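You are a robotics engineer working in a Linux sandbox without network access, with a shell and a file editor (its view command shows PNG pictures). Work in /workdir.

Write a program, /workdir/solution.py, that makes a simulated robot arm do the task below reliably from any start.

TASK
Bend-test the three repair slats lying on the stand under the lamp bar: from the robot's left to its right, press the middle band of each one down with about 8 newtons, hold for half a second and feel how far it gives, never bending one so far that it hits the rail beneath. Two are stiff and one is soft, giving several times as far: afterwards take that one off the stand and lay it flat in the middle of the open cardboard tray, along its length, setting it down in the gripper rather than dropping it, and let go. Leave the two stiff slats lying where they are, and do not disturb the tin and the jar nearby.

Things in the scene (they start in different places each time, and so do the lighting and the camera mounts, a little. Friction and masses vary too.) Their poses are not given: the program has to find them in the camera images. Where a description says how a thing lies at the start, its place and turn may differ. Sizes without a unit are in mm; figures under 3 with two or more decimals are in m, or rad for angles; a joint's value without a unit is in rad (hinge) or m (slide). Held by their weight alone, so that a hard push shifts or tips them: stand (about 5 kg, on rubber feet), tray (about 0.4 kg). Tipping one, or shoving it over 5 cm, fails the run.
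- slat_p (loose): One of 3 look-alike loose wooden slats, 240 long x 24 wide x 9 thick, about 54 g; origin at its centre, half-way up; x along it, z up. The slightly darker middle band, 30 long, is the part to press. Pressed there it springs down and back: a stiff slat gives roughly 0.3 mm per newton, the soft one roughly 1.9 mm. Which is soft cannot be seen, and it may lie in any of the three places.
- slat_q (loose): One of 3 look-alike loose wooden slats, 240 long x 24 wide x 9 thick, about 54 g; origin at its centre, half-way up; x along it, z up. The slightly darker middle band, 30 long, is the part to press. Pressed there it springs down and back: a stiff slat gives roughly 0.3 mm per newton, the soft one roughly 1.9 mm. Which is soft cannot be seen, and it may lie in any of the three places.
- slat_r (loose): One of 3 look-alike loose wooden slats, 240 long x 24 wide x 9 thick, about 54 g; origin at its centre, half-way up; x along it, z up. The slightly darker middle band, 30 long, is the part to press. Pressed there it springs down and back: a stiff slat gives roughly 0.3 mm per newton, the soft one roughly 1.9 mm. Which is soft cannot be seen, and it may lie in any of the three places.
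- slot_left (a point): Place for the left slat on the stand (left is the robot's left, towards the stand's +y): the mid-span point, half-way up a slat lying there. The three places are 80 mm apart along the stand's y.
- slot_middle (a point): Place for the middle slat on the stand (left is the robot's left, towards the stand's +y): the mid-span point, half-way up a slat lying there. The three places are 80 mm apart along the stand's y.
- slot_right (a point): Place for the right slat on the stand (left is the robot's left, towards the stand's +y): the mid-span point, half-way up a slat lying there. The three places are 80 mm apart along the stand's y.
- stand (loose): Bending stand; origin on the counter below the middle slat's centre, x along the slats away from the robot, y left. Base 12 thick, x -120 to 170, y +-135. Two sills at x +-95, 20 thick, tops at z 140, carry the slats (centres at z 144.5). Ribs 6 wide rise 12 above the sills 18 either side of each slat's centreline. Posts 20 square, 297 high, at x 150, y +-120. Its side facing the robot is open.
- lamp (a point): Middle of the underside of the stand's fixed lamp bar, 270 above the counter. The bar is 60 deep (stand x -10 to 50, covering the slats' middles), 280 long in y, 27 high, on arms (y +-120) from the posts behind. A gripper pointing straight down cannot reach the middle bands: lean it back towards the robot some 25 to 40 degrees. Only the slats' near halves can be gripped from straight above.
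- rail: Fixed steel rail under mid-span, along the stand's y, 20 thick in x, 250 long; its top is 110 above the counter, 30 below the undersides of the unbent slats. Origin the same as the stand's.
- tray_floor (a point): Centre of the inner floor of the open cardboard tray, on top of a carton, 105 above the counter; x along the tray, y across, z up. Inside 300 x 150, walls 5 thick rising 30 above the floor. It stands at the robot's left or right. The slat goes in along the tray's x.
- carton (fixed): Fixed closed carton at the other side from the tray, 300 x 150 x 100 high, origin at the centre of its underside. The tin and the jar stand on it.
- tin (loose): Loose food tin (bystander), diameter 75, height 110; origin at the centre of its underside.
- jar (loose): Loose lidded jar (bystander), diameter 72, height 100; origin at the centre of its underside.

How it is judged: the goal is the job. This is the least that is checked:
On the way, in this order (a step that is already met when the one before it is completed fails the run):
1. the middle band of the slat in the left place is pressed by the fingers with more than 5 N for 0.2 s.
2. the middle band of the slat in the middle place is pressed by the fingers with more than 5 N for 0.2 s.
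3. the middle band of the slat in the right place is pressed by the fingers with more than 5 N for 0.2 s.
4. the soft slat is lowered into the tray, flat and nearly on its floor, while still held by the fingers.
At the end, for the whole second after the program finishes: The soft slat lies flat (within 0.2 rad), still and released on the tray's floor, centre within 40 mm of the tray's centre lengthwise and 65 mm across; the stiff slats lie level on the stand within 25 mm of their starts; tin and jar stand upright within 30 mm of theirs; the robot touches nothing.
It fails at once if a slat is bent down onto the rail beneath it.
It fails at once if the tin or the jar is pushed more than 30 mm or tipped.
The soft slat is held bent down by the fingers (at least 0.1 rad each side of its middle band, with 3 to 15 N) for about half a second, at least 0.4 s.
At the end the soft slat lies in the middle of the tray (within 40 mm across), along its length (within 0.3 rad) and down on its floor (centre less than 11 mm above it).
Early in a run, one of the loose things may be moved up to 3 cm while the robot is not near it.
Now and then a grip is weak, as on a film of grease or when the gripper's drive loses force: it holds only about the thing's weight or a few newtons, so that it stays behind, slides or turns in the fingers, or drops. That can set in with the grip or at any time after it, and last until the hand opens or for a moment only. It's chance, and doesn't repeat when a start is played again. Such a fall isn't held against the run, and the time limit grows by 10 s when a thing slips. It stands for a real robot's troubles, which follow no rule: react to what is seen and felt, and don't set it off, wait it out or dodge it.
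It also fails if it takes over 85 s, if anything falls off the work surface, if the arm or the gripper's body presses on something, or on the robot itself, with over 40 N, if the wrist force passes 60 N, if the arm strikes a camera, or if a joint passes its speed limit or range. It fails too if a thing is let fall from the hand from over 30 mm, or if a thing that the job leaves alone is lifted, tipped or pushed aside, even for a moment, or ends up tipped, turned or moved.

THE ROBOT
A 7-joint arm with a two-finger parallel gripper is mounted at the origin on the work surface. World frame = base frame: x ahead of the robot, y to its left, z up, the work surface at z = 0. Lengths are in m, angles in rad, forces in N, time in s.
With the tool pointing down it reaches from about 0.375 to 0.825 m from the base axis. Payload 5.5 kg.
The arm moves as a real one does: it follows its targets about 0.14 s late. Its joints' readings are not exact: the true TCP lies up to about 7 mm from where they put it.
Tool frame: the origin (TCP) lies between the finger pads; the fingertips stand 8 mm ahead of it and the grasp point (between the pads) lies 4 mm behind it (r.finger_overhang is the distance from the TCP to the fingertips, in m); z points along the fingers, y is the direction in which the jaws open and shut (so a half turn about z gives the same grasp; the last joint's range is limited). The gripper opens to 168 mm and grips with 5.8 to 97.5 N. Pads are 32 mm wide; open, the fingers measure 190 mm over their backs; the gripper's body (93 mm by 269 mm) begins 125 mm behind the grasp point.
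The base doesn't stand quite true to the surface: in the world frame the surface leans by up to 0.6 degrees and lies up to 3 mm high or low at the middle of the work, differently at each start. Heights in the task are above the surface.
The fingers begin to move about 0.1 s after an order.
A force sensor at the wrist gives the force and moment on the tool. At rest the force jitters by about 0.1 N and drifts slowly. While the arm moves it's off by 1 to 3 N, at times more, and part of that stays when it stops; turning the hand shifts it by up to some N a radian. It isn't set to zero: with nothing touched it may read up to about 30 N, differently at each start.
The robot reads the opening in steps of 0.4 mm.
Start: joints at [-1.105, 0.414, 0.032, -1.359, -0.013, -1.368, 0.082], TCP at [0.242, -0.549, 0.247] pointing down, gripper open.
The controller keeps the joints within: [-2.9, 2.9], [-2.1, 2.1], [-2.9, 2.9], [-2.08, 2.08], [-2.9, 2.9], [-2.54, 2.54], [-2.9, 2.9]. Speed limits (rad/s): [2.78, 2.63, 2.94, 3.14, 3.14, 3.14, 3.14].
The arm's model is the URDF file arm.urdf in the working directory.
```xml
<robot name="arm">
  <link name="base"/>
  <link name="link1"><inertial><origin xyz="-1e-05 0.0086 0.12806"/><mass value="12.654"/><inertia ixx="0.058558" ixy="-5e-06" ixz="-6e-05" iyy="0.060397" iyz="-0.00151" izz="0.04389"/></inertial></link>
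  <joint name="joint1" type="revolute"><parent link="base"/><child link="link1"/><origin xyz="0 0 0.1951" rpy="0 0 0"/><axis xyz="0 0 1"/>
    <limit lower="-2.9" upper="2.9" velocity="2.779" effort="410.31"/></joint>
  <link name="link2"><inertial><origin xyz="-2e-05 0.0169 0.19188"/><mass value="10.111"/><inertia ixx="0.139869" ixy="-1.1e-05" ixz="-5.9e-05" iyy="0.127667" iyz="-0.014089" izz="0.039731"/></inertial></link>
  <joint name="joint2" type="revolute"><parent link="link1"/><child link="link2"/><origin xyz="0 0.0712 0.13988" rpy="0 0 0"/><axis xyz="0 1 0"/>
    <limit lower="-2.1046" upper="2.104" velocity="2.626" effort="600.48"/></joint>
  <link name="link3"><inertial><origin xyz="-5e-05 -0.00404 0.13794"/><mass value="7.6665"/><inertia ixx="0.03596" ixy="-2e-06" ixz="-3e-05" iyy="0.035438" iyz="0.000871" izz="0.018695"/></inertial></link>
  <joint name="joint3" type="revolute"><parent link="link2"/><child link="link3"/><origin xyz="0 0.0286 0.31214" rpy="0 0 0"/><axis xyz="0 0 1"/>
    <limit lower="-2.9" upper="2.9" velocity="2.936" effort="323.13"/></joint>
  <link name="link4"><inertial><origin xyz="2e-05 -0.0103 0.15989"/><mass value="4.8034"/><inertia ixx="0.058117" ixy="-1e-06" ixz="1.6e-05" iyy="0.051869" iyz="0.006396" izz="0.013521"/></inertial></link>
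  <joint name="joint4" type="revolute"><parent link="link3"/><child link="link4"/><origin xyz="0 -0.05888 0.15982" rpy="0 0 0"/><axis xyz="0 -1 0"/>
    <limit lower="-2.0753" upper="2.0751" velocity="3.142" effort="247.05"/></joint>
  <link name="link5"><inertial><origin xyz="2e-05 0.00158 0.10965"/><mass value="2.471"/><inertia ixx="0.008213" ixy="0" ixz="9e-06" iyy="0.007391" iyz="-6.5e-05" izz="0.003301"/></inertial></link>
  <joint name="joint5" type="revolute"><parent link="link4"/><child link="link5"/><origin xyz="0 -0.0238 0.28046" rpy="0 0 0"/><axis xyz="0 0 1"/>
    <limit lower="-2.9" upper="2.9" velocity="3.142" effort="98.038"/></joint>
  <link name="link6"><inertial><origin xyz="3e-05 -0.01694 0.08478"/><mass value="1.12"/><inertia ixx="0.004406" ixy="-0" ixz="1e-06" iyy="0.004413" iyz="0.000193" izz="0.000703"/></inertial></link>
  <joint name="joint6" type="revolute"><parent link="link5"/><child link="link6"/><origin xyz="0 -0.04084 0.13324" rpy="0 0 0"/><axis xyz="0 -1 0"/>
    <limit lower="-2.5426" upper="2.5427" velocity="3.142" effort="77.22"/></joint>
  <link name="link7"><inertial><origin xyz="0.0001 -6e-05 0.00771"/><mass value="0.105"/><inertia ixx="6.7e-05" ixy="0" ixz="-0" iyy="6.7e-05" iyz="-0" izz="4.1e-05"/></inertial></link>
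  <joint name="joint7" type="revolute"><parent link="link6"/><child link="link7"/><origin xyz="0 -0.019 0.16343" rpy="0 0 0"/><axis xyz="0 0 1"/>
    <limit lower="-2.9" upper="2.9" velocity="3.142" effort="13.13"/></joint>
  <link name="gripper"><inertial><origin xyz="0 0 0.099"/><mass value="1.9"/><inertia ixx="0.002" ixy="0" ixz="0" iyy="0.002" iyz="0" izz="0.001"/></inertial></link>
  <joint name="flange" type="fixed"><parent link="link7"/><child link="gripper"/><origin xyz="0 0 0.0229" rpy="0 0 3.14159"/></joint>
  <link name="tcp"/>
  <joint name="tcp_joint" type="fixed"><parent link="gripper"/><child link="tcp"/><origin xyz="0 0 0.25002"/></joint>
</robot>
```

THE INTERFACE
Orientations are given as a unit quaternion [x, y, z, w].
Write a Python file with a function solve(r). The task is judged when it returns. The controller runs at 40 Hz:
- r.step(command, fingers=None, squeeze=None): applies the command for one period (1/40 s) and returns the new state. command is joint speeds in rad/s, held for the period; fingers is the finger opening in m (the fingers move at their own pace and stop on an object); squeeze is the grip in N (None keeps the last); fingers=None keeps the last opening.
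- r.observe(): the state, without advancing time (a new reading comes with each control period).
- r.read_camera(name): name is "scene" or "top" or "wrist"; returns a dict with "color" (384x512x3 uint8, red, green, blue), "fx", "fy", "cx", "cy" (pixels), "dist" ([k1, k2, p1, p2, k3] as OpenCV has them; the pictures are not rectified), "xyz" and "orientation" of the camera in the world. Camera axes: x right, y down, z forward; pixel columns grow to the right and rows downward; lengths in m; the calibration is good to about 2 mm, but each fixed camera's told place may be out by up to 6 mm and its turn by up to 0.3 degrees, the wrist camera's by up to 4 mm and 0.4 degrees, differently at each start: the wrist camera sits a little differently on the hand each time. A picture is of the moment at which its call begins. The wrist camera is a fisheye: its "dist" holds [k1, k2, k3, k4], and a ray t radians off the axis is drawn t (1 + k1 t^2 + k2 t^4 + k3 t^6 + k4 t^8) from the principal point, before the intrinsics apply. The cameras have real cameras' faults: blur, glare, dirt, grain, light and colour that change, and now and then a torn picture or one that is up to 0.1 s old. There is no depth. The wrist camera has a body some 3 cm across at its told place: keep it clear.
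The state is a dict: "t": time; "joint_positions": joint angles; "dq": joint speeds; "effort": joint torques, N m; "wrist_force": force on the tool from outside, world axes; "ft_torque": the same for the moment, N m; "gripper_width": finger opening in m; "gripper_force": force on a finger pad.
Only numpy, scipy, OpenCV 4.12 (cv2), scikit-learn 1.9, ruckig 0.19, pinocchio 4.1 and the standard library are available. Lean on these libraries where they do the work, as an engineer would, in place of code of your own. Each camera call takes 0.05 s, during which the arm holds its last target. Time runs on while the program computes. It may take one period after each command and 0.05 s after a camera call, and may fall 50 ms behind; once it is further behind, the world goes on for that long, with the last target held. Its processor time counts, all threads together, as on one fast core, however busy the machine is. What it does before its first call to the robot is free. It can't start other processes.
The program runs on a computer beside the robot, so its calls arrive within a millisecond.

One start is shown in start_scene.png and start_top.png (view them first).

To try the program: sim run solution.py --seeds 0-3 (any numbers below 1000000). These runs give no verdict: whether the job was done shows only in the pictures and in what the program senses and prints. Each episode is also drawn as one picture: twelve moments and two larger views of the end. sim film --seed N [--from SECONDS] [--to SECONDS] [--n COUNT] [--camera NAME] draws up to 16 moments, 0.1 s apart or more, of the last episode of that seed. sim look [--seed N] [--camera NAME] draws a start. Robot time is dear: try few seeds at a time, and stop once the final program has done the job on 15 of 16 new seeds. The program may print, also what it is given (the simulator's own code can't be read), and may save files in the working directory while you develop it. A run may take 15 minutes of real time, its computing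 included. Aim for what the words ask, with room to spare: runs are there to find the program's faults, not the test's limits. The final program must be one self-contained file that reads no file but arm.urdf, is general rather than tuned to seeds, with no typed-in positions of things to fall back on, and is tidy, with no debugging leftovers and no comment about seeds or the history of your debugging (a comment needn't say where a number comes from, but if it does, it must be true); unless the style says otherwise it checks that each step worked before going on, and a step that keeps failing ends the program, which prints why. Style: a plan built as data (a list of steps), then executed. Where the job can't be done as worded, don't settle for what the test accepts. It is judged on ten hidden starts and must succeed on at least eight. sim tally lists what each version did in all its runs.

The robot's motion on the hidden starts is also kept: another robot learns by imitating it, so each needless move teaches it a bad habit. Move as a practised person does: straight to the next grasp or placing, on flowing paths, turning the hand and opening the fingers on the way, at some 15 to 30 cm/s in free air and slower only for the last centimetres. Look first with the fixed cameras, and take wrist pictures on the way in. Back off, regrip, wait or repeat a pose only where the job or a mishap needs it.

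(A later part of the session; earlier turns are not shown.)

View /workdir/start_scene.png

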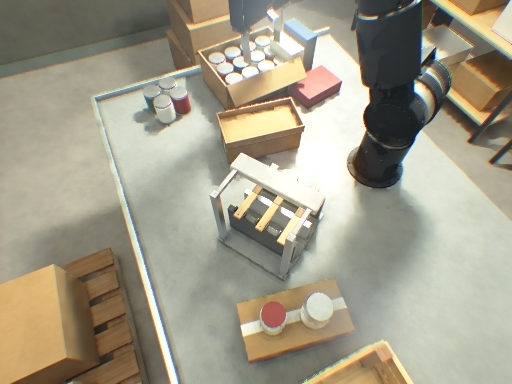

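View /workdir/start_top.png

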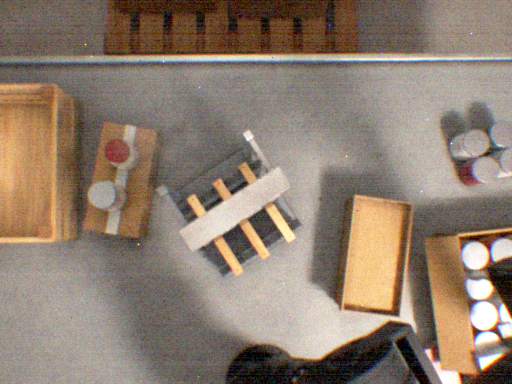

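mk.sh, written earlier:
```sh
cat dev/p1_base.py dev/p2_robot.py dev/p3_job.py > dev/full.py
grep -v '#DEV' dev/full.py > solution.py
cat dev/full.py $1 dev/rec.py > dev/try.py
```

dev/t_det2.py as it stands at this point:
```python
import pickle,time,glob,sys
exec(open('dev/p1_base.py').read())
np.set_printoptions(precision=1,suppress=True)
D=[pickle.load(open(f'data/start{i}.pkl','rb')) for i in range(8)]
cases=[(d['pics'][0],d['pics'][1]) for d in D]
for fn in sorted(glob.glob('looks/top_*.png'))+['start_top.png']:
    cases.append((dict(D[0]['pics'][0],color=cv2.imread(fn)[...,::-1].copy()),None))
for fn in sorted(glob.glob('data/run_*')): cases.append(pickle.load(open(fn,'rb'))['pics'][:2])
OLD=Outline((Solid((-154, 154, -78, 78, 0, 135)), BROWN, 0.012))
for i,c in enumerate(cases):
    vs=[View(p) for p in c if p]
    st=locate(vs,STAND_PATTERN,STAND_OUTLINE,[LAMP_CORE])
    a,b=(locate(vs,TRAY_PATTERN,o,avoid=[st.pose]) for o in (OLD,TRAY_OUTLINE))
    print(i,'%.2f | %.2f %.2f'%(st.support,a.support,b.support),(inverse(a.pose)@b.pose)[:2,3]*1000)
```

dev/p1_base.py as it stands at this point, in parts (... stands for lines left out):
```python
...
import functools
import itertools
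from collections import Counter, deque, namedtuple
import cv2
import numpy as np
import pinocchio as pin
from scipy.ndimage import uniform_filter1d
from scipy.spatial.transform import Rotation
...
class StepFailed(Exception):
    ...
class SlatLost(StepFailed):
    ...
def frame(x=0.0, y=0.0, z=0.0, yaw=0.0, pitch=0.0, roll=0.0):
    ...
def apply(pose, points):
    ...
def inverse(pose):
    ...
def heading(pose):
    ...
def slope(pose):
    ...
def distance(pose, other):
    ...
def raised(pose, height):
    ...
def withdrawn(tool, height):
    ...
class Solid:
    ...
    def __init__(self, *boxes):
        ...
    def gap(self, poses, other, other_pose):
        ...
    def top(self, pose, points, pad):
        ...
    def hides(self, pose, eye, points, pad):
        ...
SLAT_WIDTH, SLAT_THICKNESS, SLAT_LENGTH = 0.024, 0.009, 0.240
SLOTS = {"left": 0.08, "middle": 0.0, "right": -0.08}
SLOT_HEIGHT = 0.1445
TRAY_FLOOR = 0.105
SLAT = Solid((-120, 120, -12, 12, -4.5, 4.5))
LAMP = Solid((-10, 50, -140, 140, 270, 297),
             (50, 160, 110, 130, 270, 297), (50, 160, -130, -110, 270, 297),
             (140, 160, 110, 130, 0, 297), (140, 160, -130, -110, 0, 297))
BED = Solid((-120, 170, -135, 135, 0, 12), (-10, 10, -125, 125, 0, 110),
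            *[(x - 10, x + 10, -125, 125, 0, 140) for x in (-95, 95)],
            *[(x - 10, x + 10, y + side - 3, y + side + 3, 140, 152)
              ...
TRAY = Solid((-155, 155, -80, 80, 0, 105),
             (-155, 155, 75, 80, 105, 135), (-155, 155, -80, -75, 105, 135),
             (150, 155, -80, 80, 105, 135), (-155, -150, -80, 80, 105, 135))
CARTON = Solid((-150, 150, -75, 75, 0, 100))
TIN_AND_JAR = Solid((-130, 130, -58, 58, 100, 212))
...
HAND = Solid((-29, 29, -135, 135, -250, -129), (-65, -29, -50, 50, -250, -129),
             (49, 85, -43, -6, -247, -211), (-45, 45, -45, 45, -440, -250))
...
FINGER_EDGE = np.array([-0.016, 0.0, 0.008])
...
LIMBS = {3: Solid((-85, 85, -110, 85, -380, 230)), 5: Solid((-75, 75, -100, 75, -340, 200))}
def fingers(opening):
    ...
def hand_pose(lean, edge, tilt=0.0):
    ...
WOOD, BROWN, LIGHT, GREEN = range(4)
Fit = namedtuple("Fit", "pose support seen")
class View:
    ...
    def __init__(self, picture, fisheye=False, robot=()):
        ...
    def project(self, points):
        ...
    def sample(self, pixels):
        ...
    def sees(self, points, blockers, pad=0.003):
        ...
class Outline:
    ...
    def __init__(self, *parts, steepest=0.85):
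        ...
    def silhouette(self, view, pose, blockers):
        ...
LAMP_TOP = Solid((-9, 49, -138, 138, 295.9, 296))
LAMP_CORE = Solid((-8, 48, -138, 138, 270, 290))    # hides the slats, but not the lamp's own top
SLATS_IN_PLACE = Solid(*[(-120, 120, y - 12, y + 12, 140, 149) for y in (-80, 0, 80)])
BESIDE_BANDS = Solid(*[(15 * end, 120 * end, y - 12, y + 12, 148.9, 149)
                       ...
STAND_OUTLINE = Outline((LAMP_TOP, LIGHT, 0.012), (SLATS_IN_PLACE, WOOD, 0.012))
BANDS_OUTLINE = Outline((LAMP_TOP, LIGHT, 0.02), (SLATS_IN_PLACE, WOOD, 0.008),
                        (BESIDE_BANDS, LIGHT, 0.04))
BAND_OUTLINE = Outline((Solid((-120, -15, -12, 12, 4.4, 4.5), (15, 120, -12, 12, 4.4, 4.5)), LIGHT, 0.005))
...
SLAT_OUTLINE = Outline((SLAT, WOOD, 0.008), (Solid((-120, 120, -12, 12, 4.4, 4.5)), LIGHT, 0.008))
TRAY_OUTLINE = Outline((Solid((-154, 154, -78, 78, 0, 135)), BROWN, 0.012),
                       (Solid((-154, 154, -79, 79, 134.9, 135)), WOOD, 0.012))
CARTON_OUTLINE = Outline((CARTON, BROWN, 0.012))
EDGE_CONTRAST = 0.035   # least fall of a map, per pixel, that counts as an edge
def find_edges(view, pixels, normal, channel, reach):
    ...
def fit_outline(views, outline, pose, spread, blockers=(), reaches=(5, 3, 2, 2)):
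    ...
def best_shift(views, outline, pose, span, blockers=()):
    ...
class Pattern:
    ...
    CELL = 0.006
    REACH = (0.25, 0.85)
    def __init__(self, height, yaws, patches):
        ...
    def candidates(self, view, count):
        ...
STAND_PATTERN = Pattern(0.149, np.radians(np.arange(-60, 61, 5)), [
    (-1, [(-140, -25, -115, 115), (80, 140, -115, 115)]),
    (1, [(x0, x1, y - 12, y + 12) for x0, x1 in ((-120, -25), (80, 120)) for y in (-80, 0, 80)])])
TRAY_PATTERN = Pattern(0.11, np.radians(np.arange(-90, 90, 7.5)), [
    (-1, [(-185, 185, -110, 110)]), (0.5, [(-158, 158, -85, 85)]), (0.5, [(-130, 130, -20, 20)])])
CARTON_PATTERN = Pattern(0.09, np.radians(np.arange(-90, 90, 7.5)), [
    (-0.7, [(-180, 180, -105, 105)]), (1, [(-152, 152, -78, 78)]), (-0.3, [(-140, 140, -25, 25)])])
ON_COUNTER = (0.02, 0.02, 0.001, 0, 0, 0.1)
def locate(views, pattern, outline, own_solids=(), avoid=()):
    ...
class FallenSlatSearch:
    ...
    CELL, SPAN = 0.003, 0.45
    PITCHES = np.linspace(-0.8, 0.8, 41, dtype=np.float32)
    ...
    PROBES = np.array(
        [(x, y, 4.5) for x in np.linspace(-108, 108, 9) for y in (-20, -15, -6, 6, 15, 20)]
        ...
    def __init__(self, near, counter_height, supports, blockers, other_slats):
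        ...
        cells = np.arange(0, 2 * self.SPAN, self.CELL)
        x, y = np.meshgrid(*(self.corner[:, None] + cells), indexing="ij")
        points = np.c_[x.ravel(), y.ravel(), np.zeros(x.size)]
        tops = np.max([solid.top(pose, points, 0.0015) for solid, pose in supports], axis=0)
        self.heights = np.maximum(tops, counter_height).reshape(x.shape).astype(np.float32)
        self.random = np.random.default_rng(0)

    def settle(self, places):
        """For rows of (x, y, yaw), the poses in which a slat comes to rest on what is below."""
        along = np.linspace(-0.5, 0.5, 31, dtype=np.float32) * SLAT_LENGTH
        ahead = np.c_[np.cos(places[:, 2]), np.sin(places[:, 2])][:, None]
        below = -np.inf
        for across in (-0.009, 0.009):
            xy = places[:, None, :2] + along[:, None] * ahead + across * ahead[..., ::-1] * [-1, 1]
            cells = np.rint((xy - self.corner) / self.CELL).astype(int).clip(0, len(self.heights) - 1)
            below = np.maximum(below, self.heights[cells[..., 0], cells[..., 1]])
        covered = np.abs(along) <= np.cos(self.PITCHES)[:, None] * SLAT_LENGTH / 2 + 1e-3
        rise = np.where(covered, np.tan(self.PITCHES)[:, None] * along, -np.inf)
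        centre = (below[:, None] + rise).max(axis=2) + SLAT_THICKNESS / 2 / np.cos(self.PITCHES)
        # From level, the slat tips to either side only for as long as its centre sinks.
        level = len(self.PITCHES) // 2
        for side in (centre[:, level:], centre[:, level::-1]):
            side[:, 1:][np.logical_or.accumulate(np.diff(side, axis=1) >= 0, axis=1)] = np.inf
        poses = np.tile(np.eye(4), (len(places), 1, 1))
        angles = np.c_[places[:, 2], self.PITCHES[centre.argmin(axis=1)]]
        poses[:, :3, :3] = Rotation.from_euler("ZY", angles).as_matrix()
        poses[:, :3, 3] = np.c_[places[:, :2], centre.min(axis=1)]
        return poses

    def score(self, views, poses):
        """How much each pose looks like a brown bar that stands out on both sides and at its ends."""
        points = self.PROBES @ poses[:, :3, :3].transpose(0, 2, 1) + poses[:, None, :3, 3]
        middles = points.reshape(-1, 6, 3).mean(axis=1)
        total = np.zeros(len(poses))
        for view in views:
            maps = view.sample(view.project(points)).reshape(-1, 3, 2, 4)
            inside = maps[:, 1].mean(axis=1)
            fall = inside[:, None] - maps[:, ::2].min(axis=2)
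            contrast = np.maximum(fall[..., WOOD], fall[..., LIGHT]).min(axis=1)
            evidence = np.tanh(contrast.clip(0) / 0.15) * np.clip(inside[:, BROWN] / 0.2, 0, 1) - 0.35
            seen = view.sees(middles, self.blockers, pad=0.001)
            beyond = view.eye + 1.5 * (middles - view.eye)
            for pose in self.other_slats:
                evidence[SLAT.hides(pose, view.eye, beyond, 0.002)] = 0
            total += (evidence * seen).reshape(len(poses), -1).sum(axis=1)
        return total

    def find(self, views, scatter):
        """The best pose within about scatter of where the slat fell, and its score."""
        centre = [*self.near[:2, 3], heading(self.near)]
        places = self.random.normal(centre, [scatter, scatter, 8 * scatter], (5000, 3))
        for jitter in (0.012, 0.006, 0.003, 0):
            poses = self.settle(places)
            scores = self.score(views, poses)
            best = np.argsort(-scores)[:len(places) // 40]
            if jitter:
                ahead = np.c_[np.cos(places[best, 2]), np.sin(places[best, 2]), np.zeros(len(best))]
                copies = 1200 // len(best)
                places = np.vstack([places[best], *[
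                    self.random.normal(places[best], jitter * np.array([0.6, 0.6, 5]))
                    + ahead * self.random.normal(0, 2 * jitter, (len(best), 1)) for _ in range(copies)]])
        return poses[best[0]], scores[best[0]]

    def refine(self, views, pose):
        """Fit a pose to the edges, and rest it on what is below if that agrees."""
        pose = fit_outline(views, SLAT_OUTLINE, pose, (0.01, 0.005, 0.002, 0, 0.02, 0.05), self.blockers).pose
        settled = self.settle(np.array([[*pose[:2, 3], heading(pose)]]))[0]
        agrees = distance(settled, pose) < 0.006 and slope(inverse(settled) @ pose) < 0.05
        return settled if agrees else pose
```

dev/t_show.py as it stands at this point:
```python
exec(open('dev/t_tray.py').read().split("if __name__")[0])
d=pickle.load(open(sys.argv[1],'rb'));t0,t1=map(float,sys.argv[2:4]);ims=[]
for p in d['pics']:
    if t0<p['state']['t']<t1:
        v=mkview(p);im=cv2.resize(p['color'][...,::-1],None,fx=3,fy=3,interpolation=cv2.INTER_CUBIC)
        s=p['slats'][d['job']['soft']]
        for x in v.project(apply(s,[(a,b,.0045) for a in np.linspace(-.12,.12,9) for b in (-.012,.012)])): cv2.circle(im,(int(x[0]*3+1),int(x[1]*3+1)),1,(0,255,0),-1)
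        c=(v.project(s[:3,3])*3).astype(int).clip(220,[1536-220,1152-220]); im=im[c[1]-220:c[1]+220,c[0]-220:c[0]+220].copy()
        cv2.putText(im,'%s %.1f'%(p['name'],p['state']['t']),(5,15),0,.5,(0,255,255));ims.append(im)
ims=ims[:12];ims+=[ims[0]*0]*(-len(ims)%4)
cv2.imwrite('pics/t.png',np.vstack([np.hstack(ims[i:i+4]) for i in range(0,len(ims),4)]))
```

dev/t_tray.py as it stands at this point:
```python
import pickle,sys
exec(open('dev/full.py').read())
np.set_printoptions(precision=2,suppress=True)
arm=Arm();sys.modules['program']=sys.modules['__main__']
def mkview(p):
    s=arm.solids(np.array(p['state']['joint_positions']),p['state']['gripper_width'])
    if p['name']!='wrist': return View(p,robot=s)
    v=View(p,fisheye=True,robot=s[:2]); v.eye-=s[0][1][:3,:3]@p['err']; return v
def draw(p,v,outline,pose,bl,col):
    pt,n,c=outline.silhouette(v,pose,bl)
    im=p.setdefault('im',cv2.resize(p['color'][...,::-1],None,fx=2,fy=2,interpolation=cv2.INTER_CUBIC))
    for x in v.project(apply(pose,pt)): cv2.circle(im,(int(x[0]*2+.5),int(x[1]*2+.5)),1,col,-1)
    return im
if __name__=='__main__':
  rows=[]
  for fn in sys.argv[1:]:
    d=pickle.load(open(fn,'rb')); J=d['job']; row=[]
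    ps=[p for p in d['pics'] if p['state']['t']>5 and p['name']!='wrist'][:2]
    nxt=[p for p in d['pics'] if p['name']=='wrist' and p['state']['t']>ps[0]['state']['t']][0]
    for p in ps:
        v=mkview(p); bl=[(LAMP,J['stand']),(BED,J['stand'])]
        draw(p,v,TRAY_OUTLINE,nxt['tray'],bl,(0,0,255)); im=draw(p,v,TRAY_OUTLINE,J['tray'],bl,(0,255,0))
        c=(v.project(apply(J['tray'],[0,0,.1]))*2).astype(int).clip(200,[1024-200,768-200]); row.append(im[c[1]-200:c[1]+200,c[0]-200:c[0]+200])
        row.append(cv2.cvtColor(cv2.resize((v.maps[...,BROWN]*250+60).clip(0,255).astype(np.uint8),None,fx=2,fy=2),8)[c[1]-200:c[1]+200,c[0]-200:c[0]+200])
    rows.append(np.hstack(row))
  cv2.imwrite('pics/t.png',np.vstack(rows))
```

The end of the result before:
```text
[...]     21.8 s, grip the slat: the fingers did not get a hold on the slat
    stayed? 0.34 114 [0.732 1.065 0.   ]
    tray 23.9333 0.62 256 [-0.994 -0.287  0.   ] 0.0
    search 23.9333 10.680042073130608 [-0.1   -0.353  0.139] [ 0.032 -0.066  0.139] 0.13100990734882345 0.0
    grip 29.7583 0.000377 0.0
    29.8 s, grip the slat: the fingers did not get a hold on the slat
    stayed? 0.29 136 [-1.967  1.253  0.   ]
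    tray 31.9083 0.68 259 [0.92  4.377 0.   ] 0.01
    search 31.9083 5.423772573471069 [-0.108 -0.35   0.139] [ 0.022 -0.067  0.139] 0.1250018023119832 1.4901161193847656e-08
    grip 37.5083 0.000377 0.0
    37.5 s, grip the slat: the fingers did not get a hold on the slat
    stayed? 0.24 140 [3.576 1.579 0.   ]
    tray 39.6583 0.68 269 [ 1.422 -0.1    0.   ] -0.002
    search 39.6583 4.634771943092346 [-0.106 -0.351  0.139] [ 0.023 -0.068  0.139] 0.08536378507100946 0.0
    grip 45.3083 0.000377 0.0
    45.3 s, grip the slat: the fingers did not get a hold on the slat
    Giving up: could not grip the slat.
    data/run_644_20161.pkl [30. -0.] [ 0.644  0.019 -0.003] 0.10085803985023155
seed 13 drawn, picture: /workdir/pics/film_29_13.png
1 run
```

```bash
cd /workdir && python3 dev/t_show.py data/run_644_20161.pkl 15.9 23
```

View /workdir/pics/t.png

View /workdir/pics/film_29_13.png

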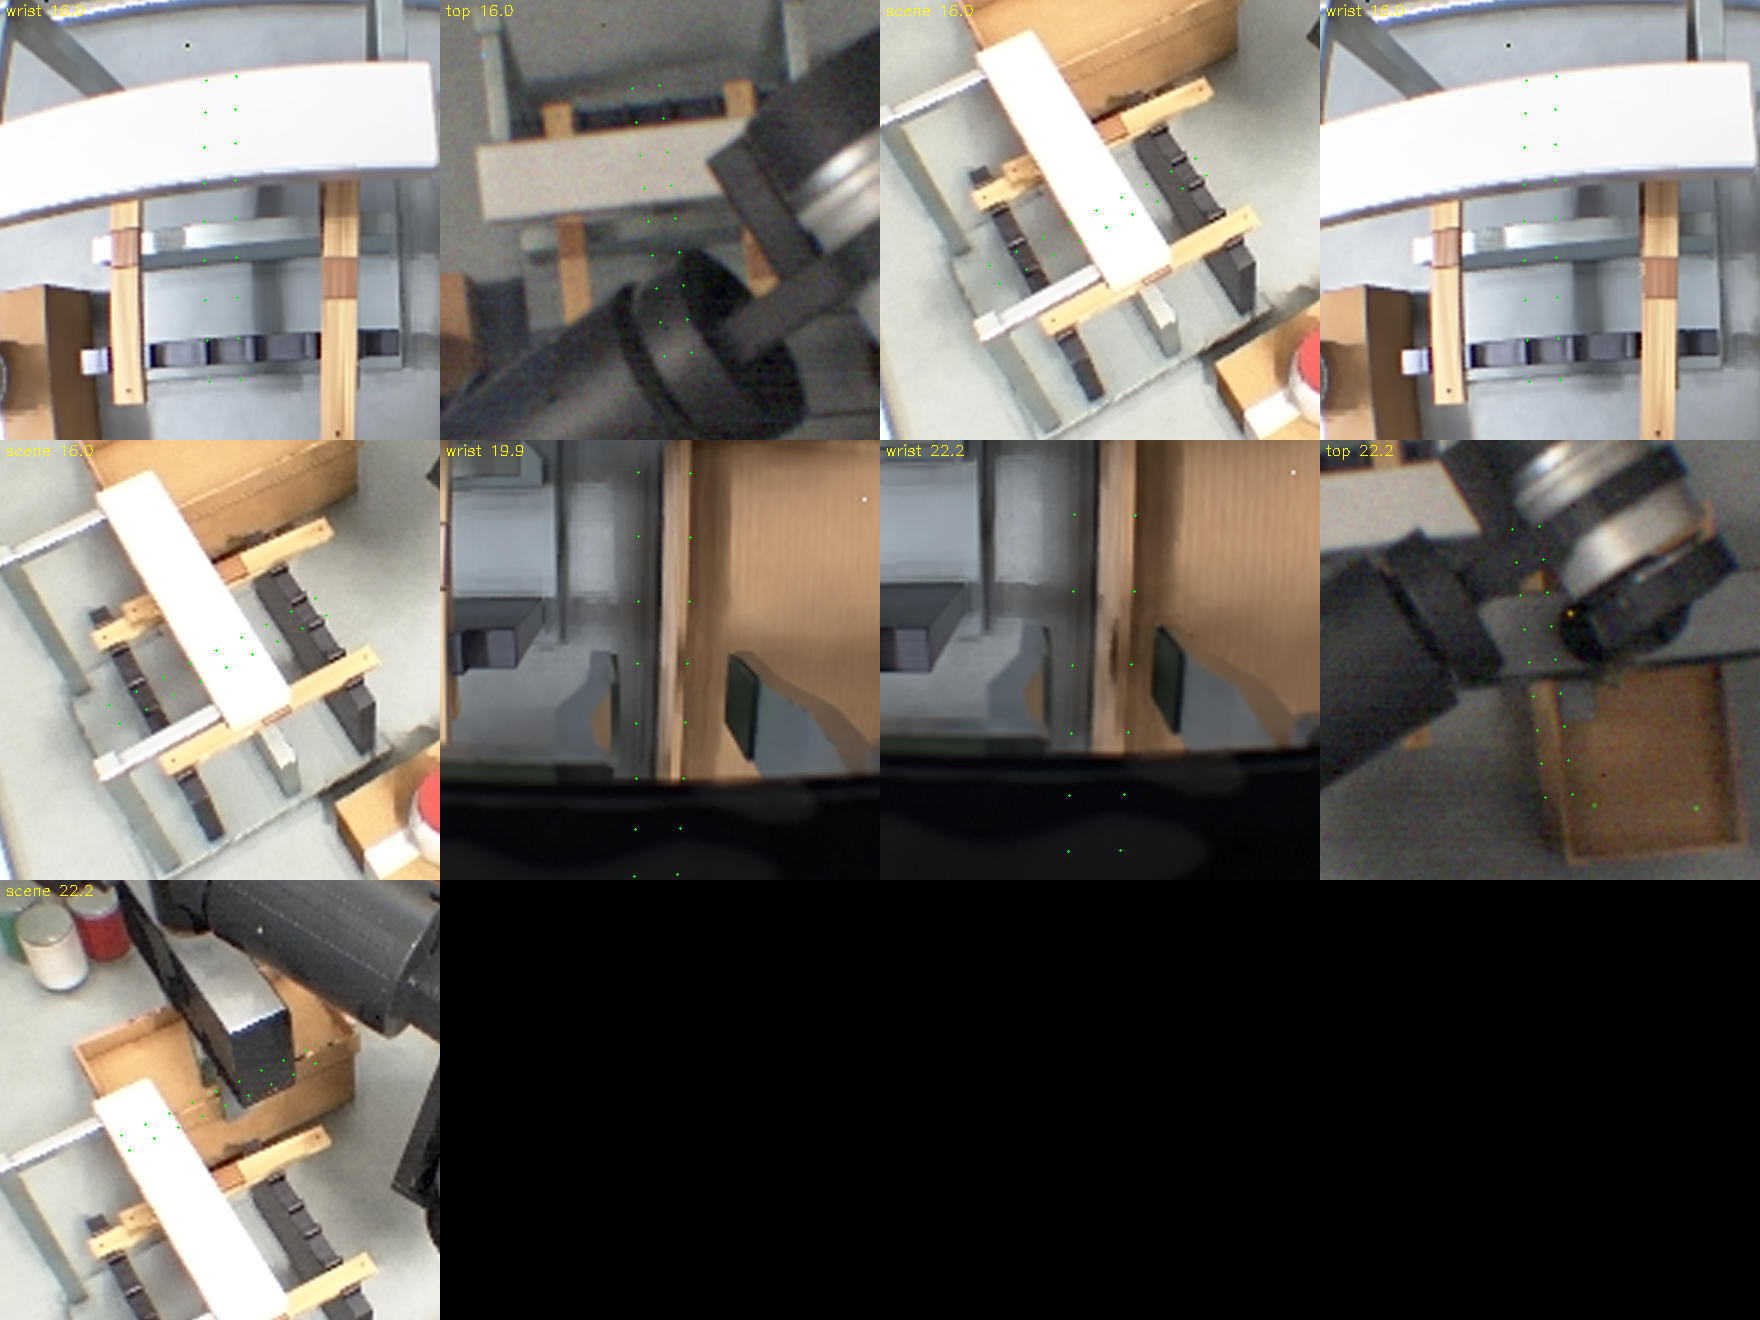

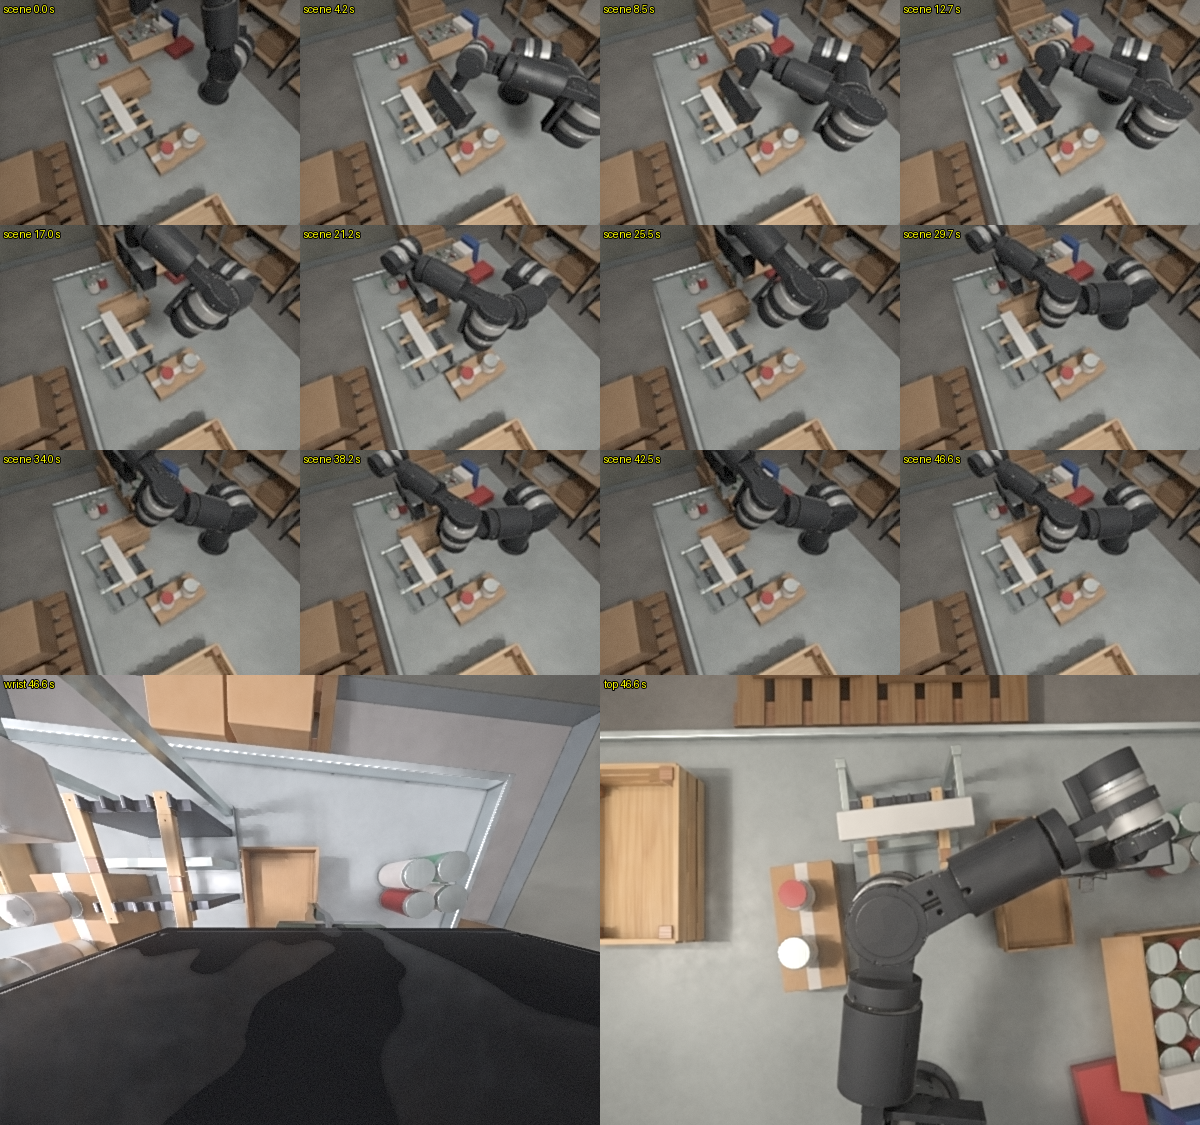

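```bash
cd /workdir && python3 - <<'E'
s=open('dev/p1_base.py').read()
a=s.index("    def settle(self");b=s.index("    def score(self")
s=s[:a]+'''    def settle(self, places):
        """For rows of (x, y, yaw), how a slat comes to rest there, and whether it would roll off."""
        along = np.linspace(-0.5, 0.5, 31, dtype=np.float32) * SLAT_LENGTH
        ahead = np.c_[np.cos(places[:, 2]), np.sin(places[:, 2])][:, None]
        lines = []
        for across in (-0.009, 0, 0.009):
            xy = places[:, None, :2] + along[:, None] * ahead + across * ahead[..., ::-1] * [-1, 1]
            cells = np.rint((xy - self.corner) / self.CELL).astype(int).clip(0, len(self.heights) - 1)
            lines.append(self.heights[cells[..., 0], cells[..., 1]])
        covered = np.abs(along) <= np.cos(self.PITCHES)[:, None] * SLAT_LENGTH / 2 + 1e-3
        rise = np.where(covered, np.tan(self.PITCHES)[:, None] * along, -np.inf)
        underside = (np.max(lines, axis=0)[:, None] + rise).max(axis=2)
        # From level, the slat tips to either side only for as long as its centre sinks.
        level = len(self.PITCHES) // 2
        for side in (underside[:, level:], underside[:, level::-1]):
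            side[:, 1:][np.logical_or.accumulate(np.diff(side, axis=1) >= 0, axis=1)] = np.inf
        tipped, height = underside.argmin(axis=1), underside.min(axis=1)
        rolls = (np.array(lines) + rise[tipped]).max(axis=2).min(axis=0) < height - 0.016
        pitch = self.PITCHES[tipped]
        poses = np.tile(np.eye(4), (len(places), 1, 1))
        poses[:, :3, :3] = Rotation.from_euler("ZY", np.c_[places[:, 2], pitch]).as_matrix()
        poses[:, :3, 3] = np.c_[places[:, :2], height + SLAT_THICKNESS / 2 / np.cos(pitch)]
        return poses, rolls

'''+s[b:]
s=s.replace('''            poses = self.settle(places)
            scores = self.score(views, poses)
''','''            poses, rolls = self.settle(places)
            scores = self.score(views, poses) - 10 * rolls
''')
a=s.index("    def refine(self")
s=s[:a]+'''    def refine(self, views, pose):
        """Fit a pose to the edges, and rest it on what is below if that agrees."""
        fit = fit_outline(views, SLAT_OUTLINE, pose, (0.01, 0.005, 0.002, 0, 0.02, 0.05), self.blockers)
        (settled,), _ = self.settle(np.array([[*fit.pose[:2, 3], heading(fit.pose)]]))
        agrees = distance(settled, fit.pose) < 0.006 and slope(inverse(settled) @ fit.pose) < 0.05
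        return fit._replace(pose=settled) if agrees else fit
'''
open('dev/p1_base.py','w').write(s)
E
sh dev/mk.sh; cat > dev/t_s2.py <<'E'
exec(open('dev/t_tray.py').read().split("if __name__")[0])
import time,glob
np.set_printoptions(precision=3,suppress=True)
ims=[]
for fn in sys.argv[1:] or ['data/run_%s.pkl'%a for a in '477_19691 469_19654 698_19874 634_19929 591_19988 698_20056 591_20096 644_20161'.split()]:
    d=pickle.load(open(fn,'rb'));J=d['job'];P=d['pics'];N=''.join(p['name'][0] for p in P)
    starts=[i for i in range(len(N)) if N[i:i+6]=='wtswts' and P[i]['state']['t']>12]
    for i in starts[:2 if '634' in fn or '20056' in fn else 1]:
        ps=P[i:i+6];p=ps[-1]
        job=Job.__new__(Job); job.__dict__.update(J); job.slats=p['slats']; job.stand=p['stand']; job.tray=P[min(i+6,len(P)-1)]['tray']; job.last_felt=p['last']
        views=[mkview(p) for p in ps]
        for v in views[1:3]+views[4:]:
            fit = fit_outline([v], STAND_OUTLINE, job.stand, (0.01, 0.01, 0, 0, 0, 0), [(LAMP_CORE, job.stand)])
            if fit.support > 0.55 and fit.seen > 30: v.eye += job.stand[:3, 3] - fit.pose[:3, 3]
        stiff=job.stiff_slats()
        supports = [(BED, job.stand), (TRAY, job.tray), (CARTON, job.carton), *[(SLAT, pose) for pose in stiff]]
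        S=FallenSlatSearch(job.last_felt, job.stand[2, 3], supports, job.fixtures(), stiff)
        for k in range(2):
            t=time.process_time();pose,sc=S.find(views,.06);f=S.refine(views,pose)
            print(fn[9:-4],k,'%.1f sup %.2f n %d'%(sc,f.support,f.seen),(inverse(job.stand)@f.pose)[:3,3],'%.2f %.2f'%(heading(inverse(job.stand)@f.pose),slope(f.pose)),'fell',(inverse(job.stand)@job.last_felt)[:2,3],'%.1fs'%(time.process_time()-t))
            S.other_slats.append(f.pose)
            if k==0:
              for j in (3,5):
                v=views[j];im=cv2.resize(ps[j]['color'][...,::-1],None,fx=2,fy=2,interpolation=cv2.INTER_CUBIC)
                for x in v.project(apply(f.pose,[(a,b,.0045) for a in np.linspace(-.12,.12,9) for b in (-.012,.012)])): cv2.circle(im,(int(x[0]*2+1),int(x[1]*2+1)),1,(0,255,0),-1)
                c=(v.project(f.pose[:3,3])*2).astype(int).clip(150,[1024-150,768-150]); ims.append(im[c[1]-150:c[1]+150,c[0]-150:c[0]+150])
ims+=[ims[0]*0]*(-len(ims)%6)
cv2.imwrite('pics/t.png',np.vstack([np.hstack(ims[i:i+6]) for i in range(0,len(ims),6)]))
E
OMP_NUM_THREADS=1 python3 dev/t_s2.py
```

View /workdir/pics/t.png

```text
477_19691 0 17.5 sup 0.85 n 319 [-0.03  -0.044  0.145] -0.00 0.00 fell [-0.029 -0.115] 3.0s
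477_19691 1 5.2 sup 0.39 n 238 [-0.044 -0.246  0.14 ] 0.15 0.00 fell [-0.029 -0.115] 3.1s
469_19654 0 15.0 sup 0.88 n 206 [-0.001 -0.002  0.144] -0.01 0.00 fell [-0.012  0.003] 3.1s
469_19654 1 2.7 sup 0.79 n 314 [ 0.001 -0.081  0.153] -0.02 0.00 fell [-0.012  0.003] 3.1s
698_19874 0 9.8 sup 0.66 n 235 [-0.032 -0.191  0.004] 0.01 0.00 fell [-0.051 -0.165] 3.0s
698_19874 1 6.2 sup 0.55 n 167 [-0.149 -0.304  0.14 ] 0.23 0.00 fell [-0.051 -0.165] 3.1s
634_19929 0 24.3 sup 0.57 n 610 [-0.073  0.417  0.125] -0.20 0.12 fell [-0.088  0.436] 3.0s
634_19929 1 8.0 sup 0.40 n 519 [-0.152  0.383  0.14 ] -0.27 0.00 fell [-0.088  0.436] 3.1s
634_19929 0 14.7 sup 0.64 n 436 [-0.101  0.46   0.109] -0.25 0.00 fell [-0.095  0.458] 2.9s
634_19929 1 5.7 sup 0.36 n 412 [-0.124  0.418  0.109] -0.26 0.00 fell [-0.095  0.458] 3.2s
591_19988 0 34.3 sup 0.74 n 665 [-0.163  0.158  0.005] 0.27 0.00 fell [-0.185  0.161] 3.0s
591_19988 1 17.4 sup 0.40 n 485 [-0.225  0.22   0.14 ] 0.28 0.00 fell [-0.185  0.161] 3.0s
698_20056 0 21.2 sup 0.86 n 381 [-0.037 -0.202  0.004] 0.45 0.00 fell [-0.047 -0.161] 2.9s
698_20056 1 3.5 sup 0.84 n 378 [-0.037 -0.202  0.004] 0.45 0.00 fell [-0.047 -0.161] 3.1s
698_20056 0 13.4 sup 0.74 n 348 [-0.167 -0.401  0.11 ] 0.27 0.00 fell [-0.164 -0.403] 3.1s
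698_20056 1 3.2 sup 0.68 n 391 [-0.167 -0.401  0.11 ] 0.27 0.00 fell [-0.164 -0.403] 3.1s
591_20096 0 34.6 sup 0.69 n 653 [-0.173  0.164  0.004] 0.37 0.00 fell [-0.186  0.161] 3.0s
591_20096 1 17.0 sup 0.44 n 474 [-0.226  0.22   0.139] 0.28 0.00 fell [-0.186  0.161] 3.1s
644_20161 0 6.5 sup 0.67 n 408 [-0.049 -0.085  0.153] -0.04 0.00 fell [-0.066 -0.133] 3.1s
644_20161 1 3.6 sup 0.43 n 299 [-0.145 -0.197  0.139] 0.00 0.00 fell [-0.066 -0.133] 3.2s
```

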